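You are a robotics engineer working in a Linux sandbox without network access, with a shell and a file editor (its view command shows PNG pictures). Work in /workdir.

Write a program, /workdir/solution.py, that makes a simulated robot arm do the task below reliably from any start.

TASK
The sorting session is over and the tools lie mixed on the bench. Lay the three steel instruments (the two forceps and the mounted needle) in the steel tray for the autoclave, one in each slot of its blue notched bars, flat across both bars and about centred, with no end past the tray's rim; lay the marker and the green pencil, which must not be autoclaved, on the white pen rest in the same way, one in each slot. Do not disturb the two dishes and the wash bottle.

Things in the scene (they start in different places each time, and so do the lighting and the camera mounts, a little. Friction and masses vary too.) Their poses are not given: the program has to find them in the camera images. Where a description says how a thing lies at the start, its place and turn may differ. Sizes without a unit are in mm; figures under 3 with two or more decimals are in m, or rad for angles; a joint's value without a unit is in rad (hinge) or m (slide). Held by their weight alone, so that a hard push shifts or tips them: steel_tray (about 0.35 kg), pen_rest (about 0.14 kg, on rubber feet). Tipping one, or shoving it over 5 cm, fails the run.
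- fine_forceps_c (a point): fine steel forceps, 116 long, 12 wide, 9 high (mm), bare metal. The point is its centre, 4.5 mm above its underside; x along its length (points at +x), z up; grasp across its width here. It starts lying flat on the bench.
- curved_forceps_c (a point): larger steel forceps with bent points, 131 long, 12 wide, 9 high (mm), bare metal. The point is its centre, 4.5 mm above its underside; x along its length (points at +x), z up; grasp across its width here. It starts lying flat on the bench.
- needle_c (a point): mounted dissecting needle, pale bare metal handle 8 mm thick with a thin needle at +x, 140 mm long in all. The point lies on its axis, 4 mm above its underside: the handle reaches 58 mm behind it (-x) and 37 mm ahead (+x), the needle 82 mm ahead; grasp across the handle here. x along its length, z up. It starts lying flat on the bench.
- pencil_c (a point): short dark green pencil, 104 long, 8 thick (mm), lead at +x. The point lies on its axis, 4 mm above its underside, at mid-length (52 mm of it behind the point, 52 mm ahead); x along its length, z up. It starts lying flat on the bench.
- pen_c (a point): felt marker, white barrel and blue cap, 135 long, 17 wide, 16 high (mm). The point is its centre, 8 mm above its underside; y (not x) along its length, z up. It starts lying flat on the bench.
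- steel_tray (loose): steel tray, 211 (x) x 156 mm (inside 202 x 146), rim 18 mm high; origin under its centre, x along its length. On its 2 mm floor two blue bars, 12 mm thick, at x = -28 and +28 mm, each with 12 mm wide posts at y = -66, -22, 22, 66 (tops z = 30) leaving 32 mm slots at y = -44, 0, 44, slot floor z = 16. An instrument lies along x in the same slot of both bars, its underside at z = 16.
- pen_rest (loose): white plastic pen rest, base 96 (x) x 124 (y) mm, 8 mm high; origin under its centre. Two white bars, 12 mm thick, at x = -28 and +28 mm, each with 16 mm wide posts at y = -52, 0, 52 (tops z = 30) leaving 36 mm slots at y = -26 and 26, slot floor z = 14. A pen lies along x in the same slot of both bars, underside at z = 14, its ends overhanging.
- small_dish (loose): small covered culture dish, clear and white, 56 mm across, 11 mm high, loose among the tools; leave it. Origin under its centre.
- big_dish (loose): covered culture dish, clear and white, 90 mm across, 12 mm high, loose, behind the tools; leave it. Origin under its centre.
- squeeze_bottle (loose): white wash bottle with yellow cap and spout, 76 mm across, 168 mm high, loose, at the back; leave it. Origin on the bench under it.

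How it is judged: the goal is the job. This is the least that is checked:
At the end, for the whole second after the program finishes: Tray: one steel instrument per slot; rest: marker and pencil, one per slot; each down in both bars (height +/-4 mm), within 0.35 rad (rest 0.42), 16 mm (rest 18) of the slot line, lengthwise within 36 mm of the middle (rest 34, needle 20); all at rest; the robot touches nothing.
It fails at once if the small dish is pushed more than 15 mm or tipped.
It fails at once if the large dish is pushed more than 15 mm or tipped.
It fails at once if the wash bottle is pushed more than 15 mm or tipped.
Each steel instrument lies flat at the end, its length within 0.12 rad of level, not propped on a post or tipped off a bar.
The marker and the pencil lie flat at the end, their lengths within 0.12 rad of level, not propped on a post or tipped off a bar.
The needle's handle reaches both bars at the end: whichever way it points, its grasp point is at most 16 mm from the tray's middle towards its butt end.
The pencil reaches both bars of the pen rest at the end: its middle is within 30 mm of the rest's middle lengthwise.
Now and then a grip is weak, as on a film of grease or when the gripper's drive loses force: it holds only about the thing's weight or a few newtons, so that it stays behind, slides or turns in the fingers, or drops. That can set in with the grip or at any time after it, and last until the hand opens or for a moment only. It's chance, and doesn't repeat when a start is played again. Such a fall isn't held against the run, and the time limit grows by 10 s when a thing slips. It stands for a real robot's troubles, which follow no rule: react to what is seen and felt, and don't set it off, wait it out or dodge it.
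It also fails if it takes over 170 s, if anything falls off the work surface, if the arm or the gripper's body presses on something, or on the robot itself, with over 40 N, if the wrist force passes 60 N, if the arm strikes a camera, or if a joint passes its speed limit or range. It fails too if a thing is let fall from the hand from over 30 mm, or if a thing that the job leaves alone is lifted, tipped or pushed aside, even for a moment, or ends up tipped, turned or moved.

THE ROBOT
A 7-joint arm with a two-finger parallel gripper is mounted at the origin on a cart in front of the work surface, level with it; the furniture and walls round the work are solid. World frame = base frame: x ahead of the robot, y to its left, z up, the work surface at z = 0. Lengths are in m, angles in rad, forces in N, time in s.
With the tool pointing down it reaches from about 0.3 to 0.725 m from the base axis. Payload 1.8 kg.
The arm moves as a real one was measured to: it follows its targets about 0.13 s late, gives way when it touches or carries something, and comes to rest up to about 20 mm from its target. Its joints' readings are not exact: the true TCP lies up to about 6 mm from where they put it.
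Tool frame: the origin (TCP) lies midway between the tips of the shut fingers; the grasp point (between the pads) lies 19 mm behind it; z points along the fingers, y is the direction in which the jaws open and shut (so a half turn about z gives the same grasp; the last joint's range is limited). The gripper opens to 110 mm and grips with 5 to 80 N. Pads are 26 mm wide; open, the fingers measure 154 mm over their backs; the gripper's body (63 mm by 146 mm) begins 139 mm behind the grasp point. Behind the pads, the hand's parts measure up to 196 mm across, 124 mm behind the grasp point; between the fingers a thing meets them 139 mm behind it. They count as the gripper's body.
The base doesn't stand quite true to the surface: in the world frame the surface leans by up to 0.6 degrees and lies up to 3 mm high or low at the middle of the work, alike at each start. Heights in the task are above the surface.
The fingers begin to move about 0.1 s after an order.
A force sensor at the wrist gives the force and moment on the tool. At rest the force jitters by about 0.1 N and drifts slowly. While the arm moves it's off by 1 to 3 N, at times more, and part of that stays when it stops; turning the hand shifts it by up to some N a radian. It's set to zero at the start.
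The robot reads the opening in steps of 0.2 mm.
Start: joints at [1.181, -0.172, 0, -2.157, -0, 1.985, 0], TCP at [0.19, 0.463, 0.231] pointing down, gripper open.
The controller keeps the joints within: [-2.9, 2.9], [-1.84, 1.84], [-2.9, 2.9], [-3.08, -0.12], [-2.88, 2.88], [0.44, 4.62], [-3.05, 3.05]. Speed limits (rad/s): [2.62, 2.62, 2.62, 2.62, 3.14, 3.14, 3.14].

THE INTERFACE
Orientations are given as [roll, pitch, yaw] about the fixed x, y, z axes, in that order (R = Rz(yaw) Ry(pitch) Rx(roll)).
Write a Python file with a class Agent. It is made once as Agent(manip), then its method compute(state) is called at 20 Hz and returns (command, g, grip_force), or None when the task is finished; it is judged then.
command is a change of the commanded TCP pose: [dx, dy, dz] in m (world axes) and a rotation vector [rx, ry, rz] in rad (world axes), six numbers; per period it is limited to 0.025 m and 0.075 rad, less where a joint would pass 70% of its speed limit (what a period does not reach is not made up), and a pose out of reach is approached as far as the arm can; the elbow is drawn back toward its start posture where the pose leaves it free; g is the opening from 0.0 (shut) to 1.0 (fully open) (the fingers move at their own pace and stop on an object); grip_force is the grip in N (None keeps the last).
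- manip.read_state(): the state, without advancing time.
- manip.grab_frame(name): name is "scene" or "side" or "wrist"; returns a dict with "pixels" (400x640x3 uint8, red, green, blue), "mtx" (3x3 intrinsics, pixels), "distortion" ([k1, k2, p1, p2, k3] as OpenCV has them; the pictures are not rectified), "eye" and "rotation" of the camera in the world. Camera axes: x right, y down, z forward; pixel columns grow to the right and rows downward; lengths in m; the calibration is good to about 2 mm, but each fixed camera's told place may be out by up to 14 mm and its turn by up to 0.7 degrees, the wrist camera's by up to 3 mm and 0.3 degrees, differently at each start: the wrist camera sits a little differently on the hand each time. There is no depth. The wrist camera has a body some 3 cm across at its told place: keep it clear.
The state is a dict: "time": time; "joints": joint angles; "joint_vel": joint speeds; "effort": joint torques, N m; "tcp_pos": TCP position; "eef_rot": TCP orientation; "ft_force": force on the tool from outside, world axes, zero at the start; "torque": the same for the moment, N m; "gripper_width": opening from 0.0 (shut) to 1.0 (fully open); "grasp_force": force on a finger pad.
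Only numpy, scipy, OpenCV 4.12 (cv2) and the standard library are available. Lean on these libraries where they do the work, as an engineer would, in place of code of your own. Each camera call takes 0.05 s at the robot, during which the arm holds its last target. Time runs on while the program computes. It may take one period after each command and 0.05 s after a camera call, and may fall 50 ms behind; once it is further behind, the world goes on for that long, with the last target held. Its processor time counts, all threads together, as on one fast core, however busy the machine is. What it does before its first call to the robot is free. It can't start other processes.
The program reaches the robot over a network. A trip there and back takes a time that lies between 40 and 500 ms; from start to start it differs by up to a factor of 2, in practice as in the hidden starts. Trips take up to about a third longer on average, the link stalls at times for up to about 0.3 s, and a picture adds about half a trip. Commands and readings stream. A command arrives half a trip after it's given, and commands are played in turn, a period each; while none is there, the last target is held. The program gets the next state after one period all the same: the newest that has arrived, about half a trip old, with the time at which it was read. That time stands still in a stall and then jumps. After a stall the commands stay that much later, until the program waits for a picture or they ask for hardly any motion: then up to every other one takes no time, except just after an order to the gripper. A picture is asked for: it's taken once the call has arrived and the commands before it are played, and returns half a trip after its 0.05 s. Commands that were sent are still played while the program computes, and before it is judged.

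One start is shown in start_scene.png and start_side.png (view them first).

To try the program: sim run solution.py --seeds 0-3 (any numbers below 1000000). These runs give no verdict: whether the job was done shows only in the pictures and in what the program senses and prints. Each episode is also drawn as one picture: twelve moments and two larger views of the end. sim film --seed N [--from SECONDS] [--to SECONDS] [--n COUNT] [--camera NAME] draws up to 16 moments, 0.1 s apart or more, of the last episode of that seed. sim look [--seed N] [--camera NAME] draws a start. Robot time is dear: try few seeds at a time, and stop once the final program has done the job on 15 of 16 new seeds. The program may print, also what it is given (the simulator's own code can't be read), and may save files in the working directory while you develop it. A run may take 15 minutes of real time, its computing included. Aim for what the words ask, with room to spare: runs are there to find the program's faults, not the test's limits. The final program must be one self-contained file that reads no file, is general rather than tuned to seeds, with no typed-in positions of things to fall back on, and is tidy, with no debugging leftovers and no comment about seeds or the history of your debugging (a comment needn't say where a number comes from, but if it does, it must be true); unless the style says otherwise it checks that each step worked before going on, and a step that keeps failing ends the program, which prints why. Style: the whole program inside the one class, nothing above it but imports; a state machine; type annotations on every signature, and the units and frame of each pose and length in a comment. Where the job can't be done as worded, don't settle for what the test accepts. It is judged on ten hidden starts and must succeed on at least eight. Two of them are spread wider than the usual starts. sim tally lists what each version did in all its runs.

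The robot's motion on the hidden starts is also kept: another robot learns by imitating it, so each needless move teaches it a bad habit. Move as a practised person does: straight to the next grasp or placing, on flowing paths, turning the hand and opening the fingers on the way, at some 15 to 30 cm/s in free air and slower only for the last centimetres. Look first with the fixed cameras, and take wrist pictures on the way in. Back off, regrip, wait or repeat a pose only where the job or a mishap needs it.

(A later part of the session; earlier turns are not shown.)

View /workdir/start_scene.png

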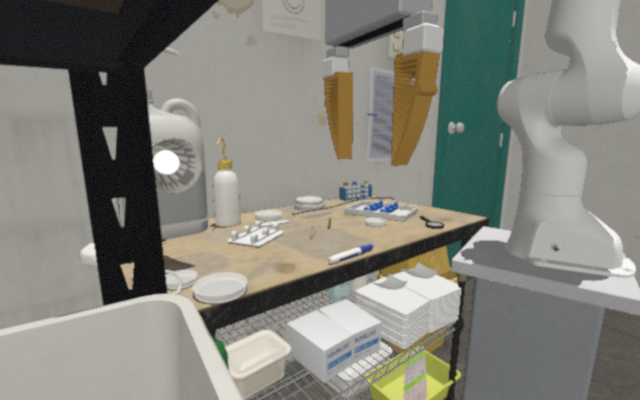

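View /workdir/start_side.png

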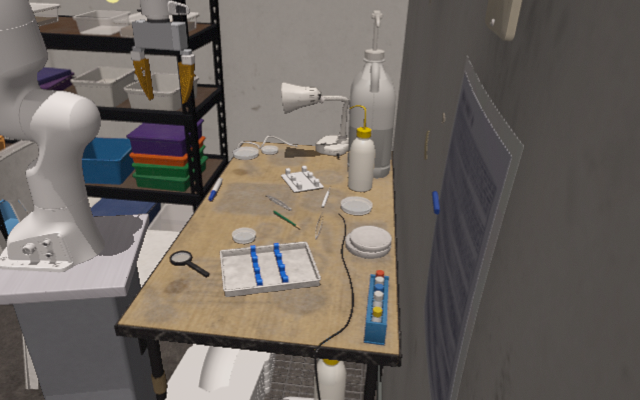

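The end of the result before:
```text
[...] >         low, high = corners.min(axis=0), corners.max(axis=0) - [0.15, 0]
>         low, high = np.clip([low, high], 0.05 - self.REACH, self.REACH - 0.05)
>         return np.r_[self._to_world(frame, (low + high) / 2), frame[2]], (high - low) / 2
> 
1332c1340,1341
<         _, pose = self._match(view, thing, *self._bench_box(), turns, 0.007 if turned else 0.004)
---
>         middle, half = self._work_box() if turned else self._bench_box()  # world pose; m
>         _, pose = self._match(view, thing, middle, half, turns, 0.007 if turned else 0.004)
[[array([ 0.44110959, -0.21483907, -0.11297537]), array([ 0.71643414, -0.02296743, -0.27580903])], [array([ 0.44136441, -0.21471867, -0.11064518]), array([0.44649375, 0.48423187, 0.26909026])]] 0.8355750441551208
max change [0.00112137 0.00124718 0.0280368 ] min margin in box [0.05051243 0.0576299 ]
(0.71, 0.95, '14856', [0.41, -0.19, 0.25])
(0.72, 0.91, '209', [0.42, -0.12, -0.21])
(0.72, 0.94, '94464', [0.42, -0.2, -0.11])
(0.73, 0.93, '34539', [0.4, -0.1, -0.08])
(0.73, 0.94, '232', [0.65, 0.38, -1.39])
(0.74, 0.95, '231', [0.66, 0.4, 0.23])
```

```bash
cd /workdir && md5sum solution.py && cat > fin.sh <<'E'
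sim run solution.py --seeds $1 > out.txt; grep -v drawn out.txt | sed 's/(forces smoothed.*limit)//'
python3 - <<'P'
import re,cv2,numpy as np,subprocess
o=[]; txt=open('out.txt').read()
for s,p in re.findall(r'seed (\d+) drawn, picture: (\S+)',txt):
    t=float(re.search(r'seed %s: .*?([\d.]+) s'%s,txt)[1])
    q=subprocess.run('sim film --seed %s --from %.1f --to %.1f --n 2 --camera scene'%(s,t-.4,t-.1),shell=True,capture_output=True,text=True).stdout.split()[1]
    sc=cv2.resize(cv2.imread(q)[190:330,740:927],(600,450),interpolation=cv2.INTER_CUBIC)
    im=cv2.imread(p)[675:]; im=np.hstack([im[:,:600],cv2.resize(im[130:355,710:1010],None,fx=2,fy=2,interpolation=cv2.INTER_CUBIC),sc]); cv2.putText(im,s,(5,440),0,.8,(0,255,255),2); o.append(im)
cv2.imwrite('m.png',np.vstack(o))
P
sim tally | tail -1
E
timeout 1500 sh fin.sh 118,120,121,122
```

View /workdir/m.png

```text
e0afba968226a68e2530c6efece9d303  solution.py
seed 118: ran (44.18 s, 1.65 s of it while the program computed)
  peaks : {'wrist_N': 10.55, 'joint_speed': 0.51}
  printed:
    All five tools lie in their slots.
seed 120: ran (40.13 s, 1.02 s of it while the program computed)
  peaks : {'wrist_N': 10.48, 'joint_speed': 0.53}
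  printed:
    All five tools lie in their slots.
seed 121: ran (38.79 s, 1.51 s of it while the program computed)
  peaks : {'wrist_N': 10.3, 'joint_speed': 0.47}
  printed:
    All five tools lie in their slots.
seed 122: ran (38.38 s, 1.14 s of it while the program computed)
  peaks : {'wrist_N': 10.51, 'joint_speed': 0.55}
  printed:
    All five tools lie in their slots.
4 run
version 15, solution.py as it stands: 4 runs, on seeds 118,120-122; peak wrist force 11 N, highest fall 0 mm, largest shift of a thing to be left alone 0 mm
```

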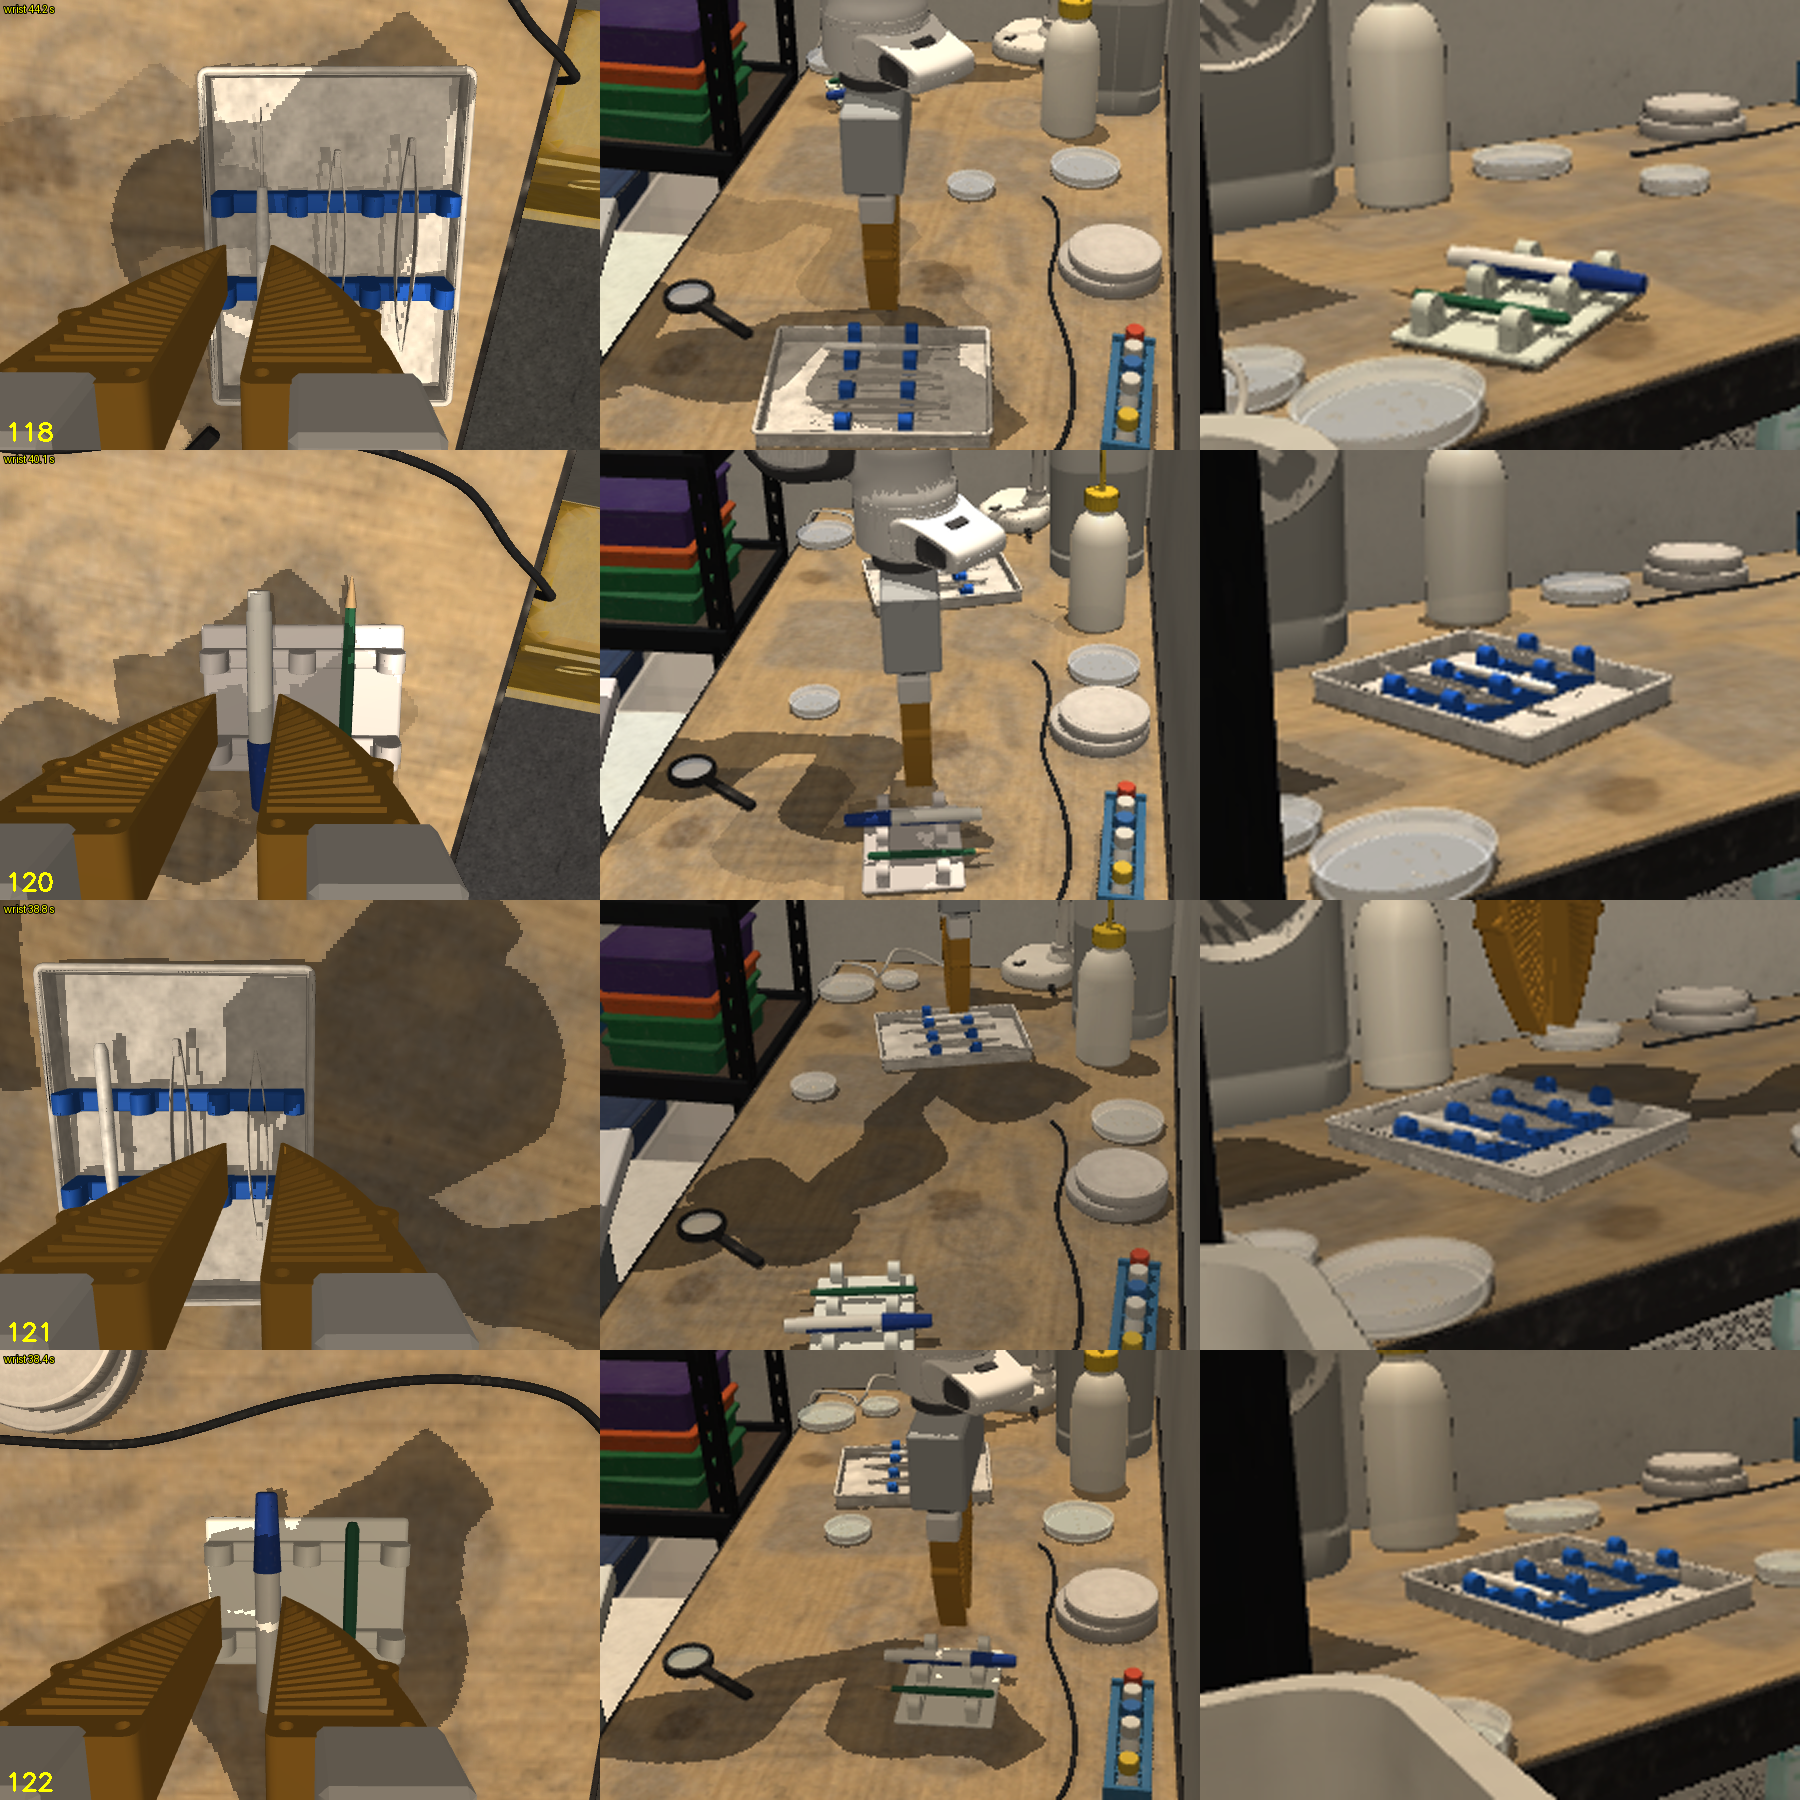

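```bash
cd /workdir && timeout 1500 sh fin.sh 123-126
```

View /workdir/m.png

```text
seed 123: ran (39.81 s, 1.46 s of it while the program computed)
  peaks : {'wrist_N': 9.92, 'joint_speed': 0.51}
  printed:
    All five tools lie in their slots.
seed 124: ran (38.78 s, 1.05 s of it while the program computed)
  peaks : {'wrist_N': 12.49, 'joint_speed': 0.51}
  printed:
    All five tools lie in their slots.
seed 125: ran (39.59 s, 1.38 s of it while the program computed)
  peaks : {'wrist_N': 9.41, 'joint_speed': 0.53}
  printed:
    All five tools lie in their slots.
seed 126: ran (40.1 s, 1.42 s of it while the program computed)
  peaks : {'wrist_N': 11.17, 'joint_speed': 0.48}
  printed:
    All five tools lie in their slots.
4 run
version 15, solution.py as it stands: 8 runs, on seeds 118,120-126; peak wrist force 12 N, highest fall 0 mm, largest shift of a thing to be left alone 0 mm
```

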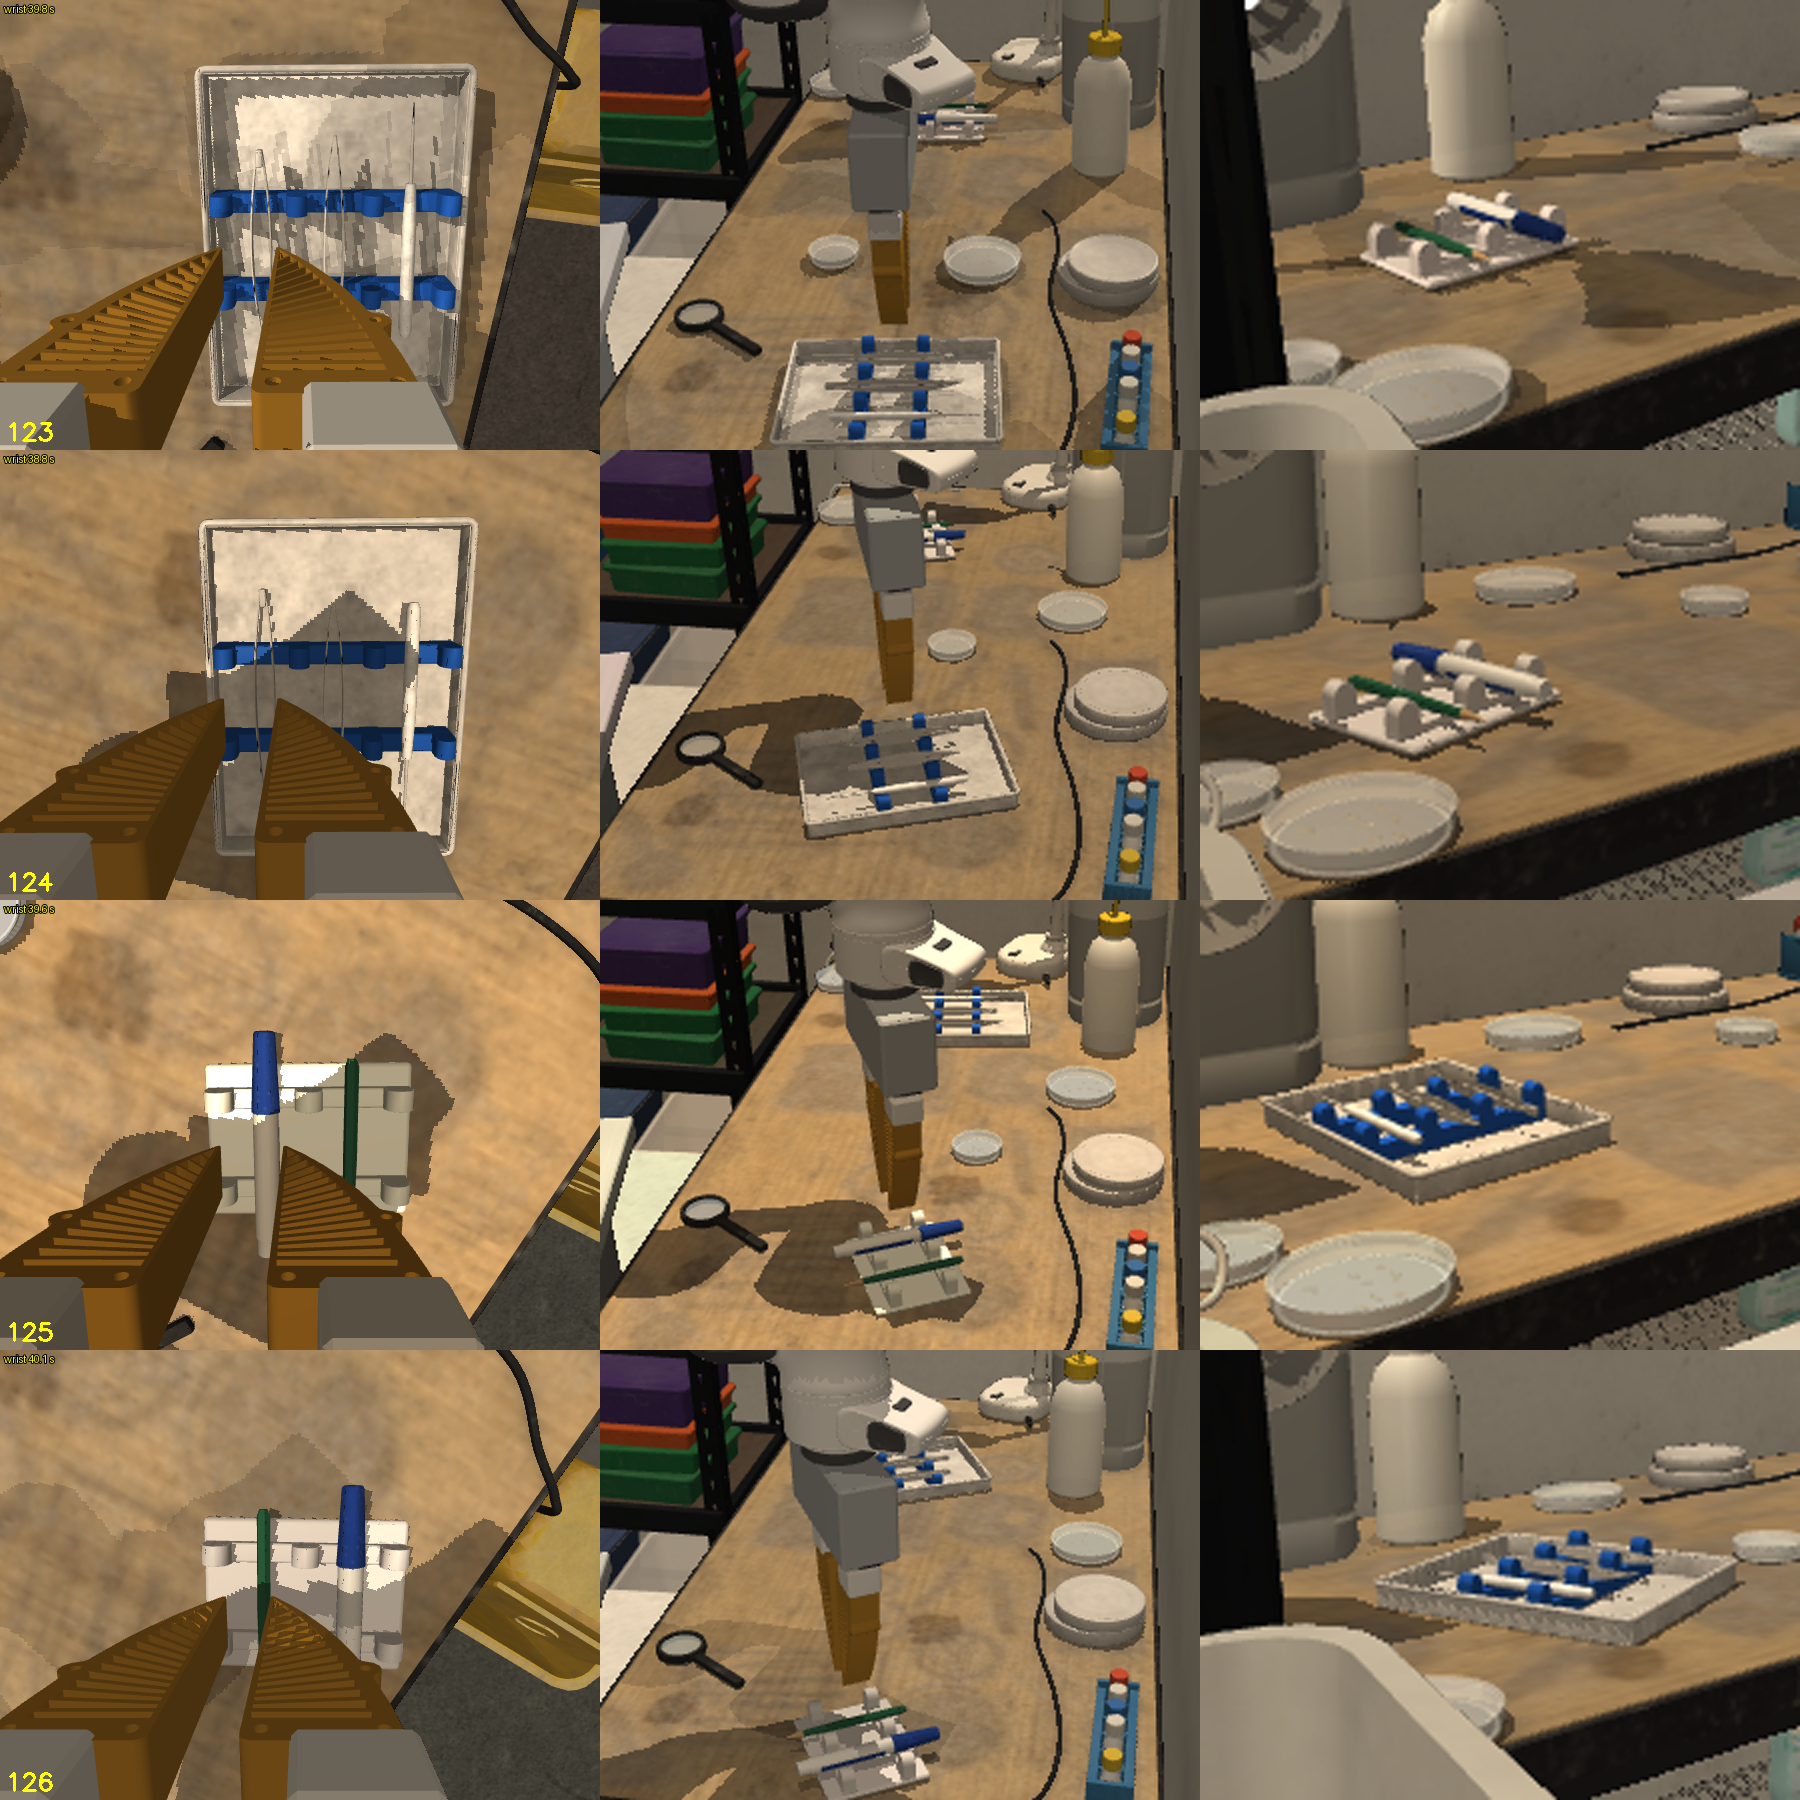

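```bash
cd /workdir && timeout 1500 sh fin.sh 127-130
```

View /workdir/m.png

```text
seed 127: ran (40.37 s, 1.58 s of it while the program computed)
  peaks : {'wrist_N': 12.0, 'joint_speed': 0.49}
  printed:
    All five tools lie in their slots.
seed 128: ran (40.88 s, 1.14 s of it while the program computed)
  peaks : {'wrist_N': 9.49, 'joint_speed': 0.52}
  printed:
    All five tools lie in their slots.
seed 129: ran (37.23 s, 1.26 s of it while the program computed)
  peaks : {'wrist_N': 10.76, 'joint_speed': 0.54}
  printed:
    All five tools lie in their slots.
seed 130: ran (39.82 s, 1.23 s of it while the program computed)
  peaks : {'wrist_N': 13.83, 'joint_speed': 0.55}
  printed:
    All five tools lie in their slots.
4 run
version 15, solution.py as it stands: 12 runs, on seeds 118,120-130; peak wrist force 14 N, highest fall 0 mm, largest shift of a thing to be left alone 0 mm
```

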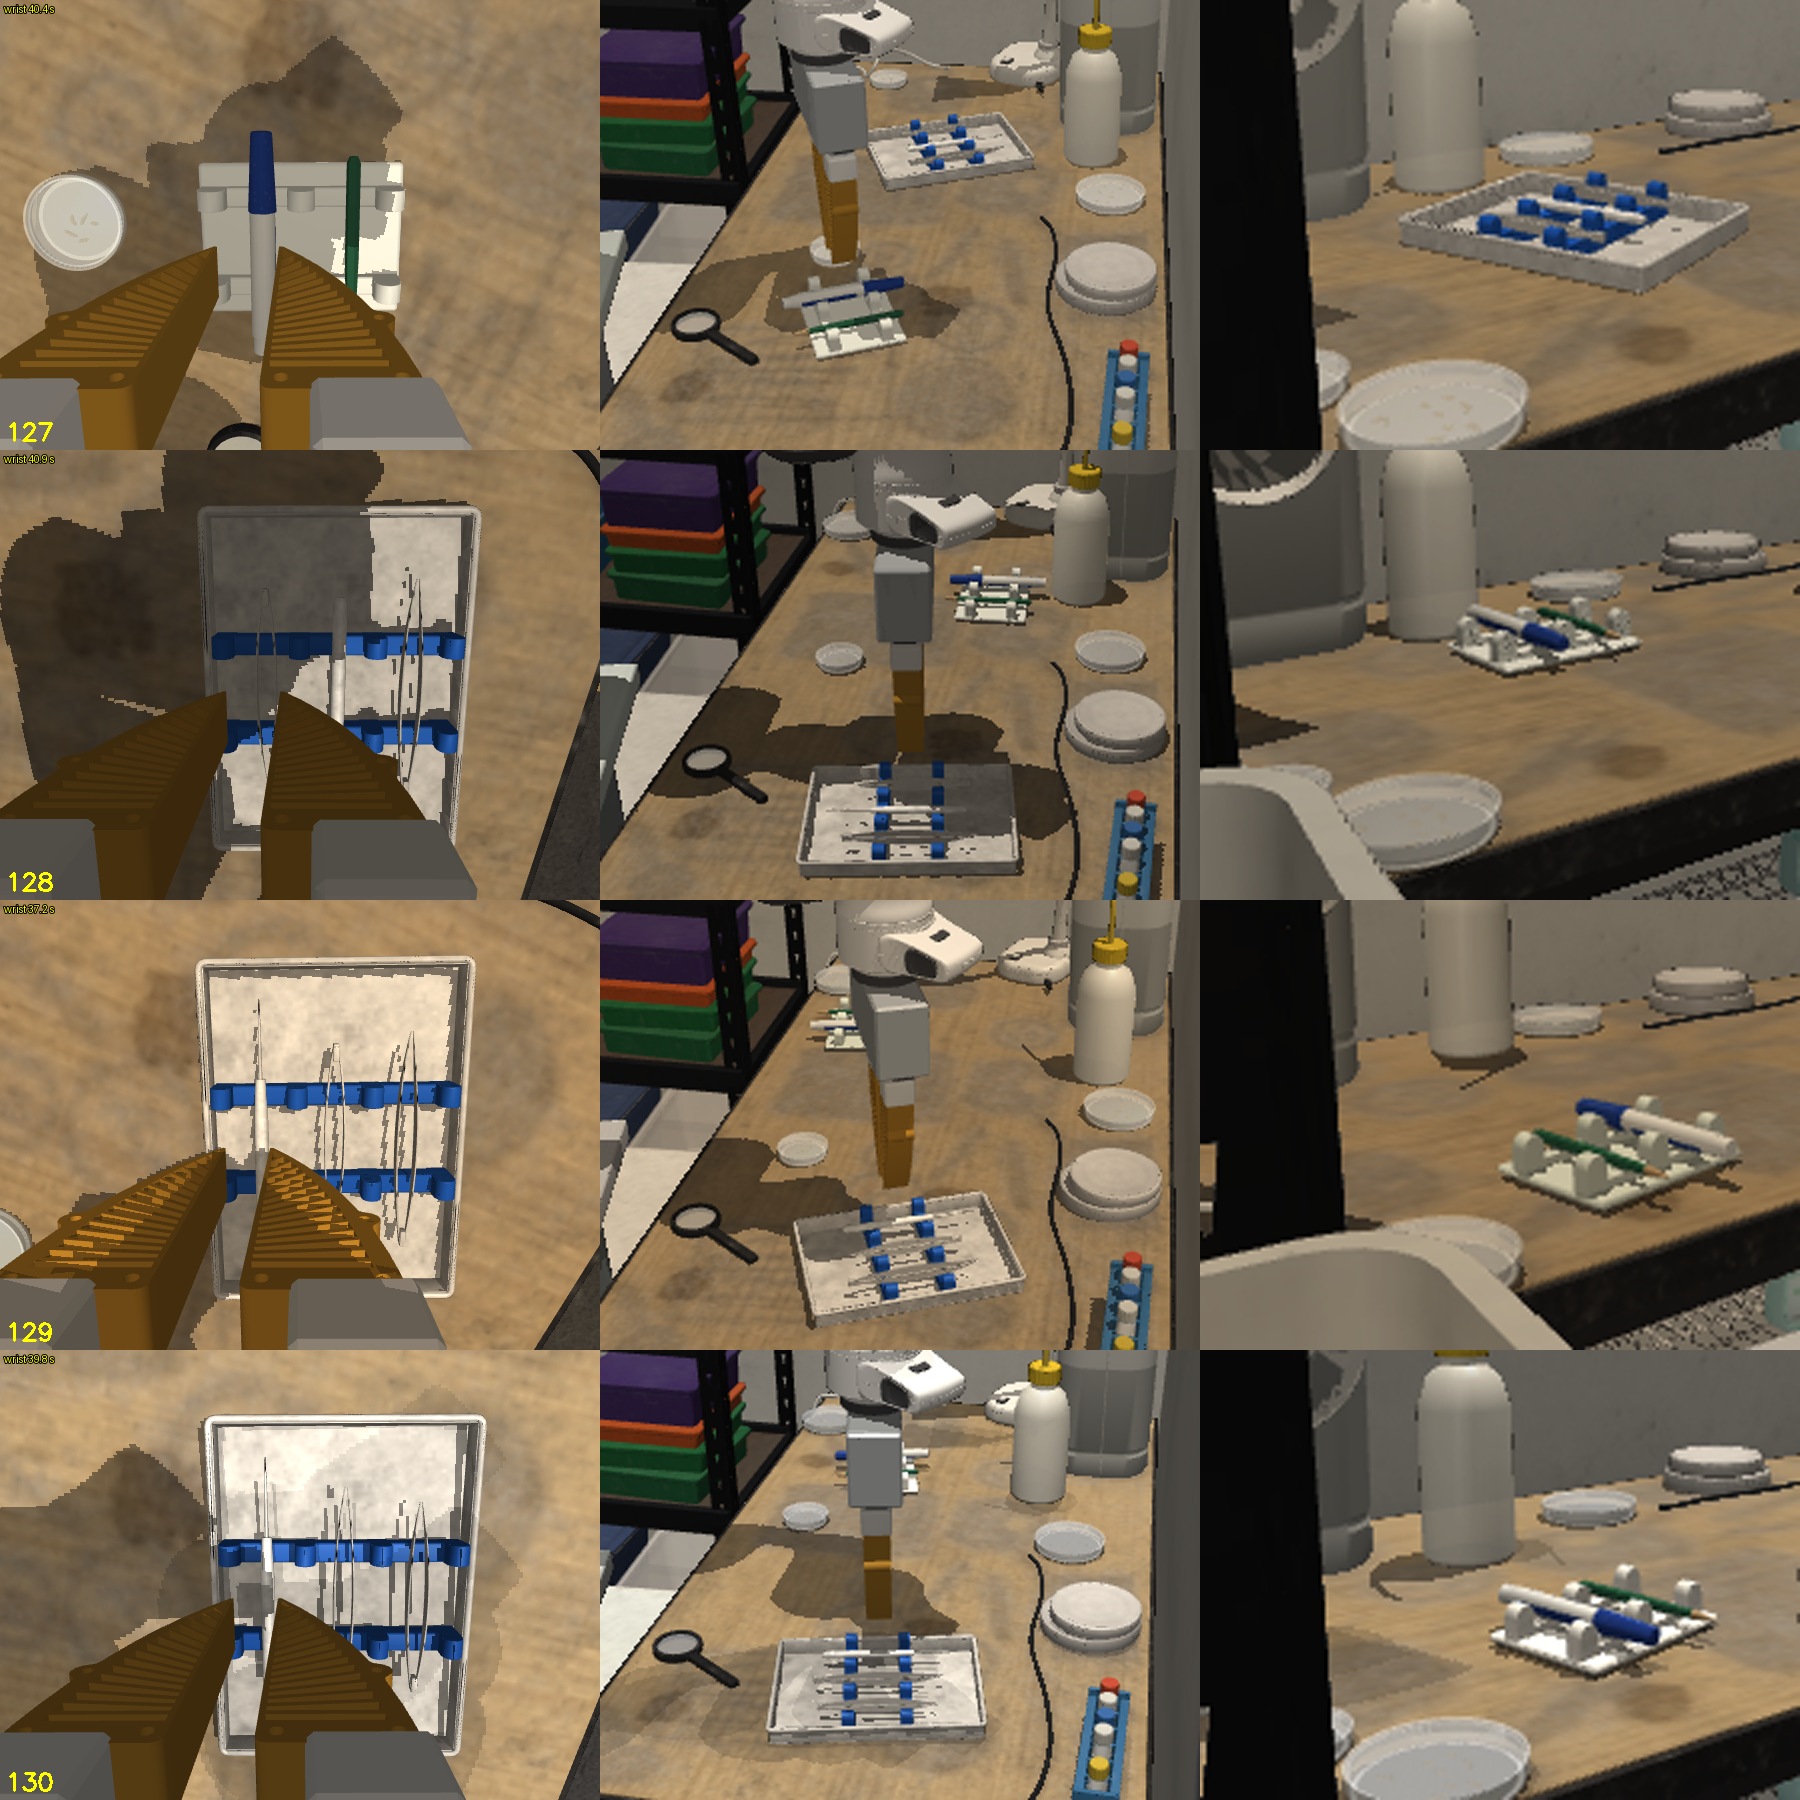

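```bash
cd /workdir && timeout 1500 sh fin.sh 131-134; md5sum solution.py; wc -l solution.py; grep -n -i "seed\|debug\|open(\|pickle" solution.py; python3 - <<'E'
import ast
t=ast.parse(open('/workdir/solution.py').read()); print({type(n).__name__ for n in t.body})
print([n.name for n in ast.walk(t) if isinstance(n,ast.FunctionDef) and (n.returns is None or any(a.annotation is None and a.arg!='self' for a in n.args.args))])
E
```

View /workdir/m.png

```text
seed 131: ran (37.97 s, 1.31 s of it while the program computed)
  peaks : {'wrist_N': 10.66, 'joint_speed': 0.52}
  printed:
    All five tools lie in their slots.
seed 132: ran (43.21 s, 1.69 s of it while the program computed)
  peaks : {'wrist_N': 14.38, 'joint_speed': 0.49}
  printed:
    All five tools lie in their slots.
seed 133: ran (42.41 s, 1.38 s of it while the program computed)
  peaks : {'wrist_N': 9.38, 'joint_speed': 0.53}
  printed:
    All five tools lie in their slots.
seed 134: ran (45.63 s, 1.62 s of it while the program computed)
  peaks : {'wrist_N': 12.27, 'joint_speed': 0.28}
  printed:
    22.3 s: the pencil stayed behind; taking it again.
    All five tools lie in their slots.
4 run
version 15, solution.py as it stands: 16 runs, on seeds 118,120-134; peak wrist force 14 N, highest fall 0 mm, largest shift of a thing to be left alone 0 mm
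e0afba968226a68e2530c6efece9d303  solution.py
1361 solution.py
{'ClassDef', 'Import', 'ImportFrom'}
[]
```

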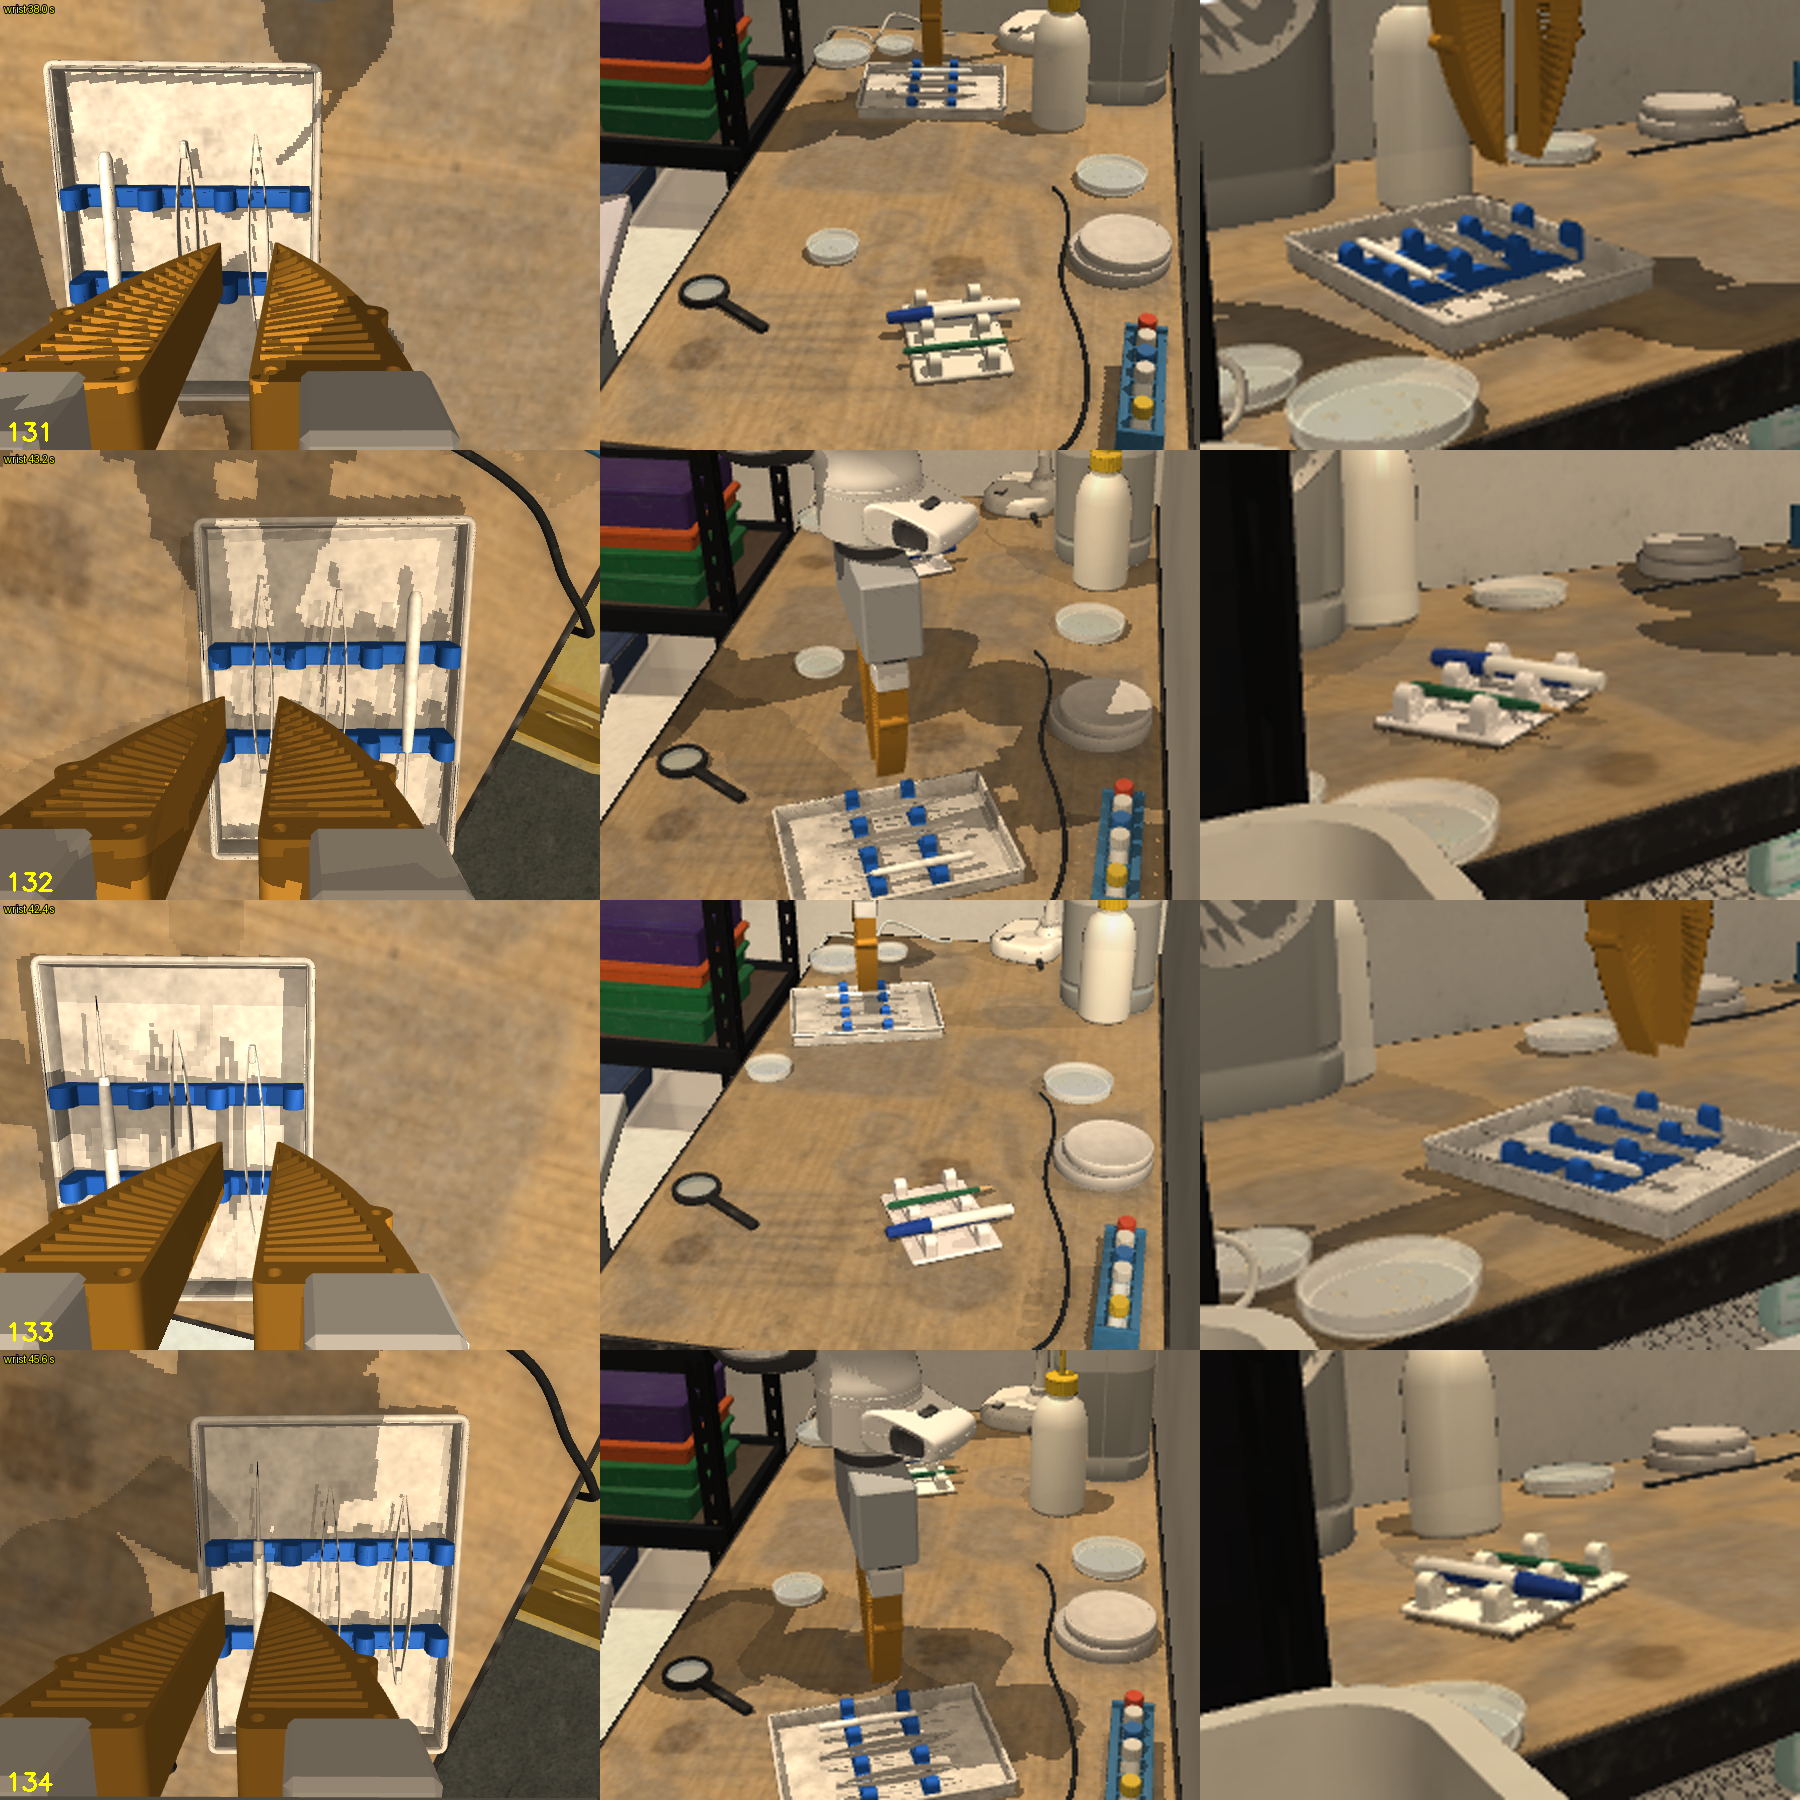

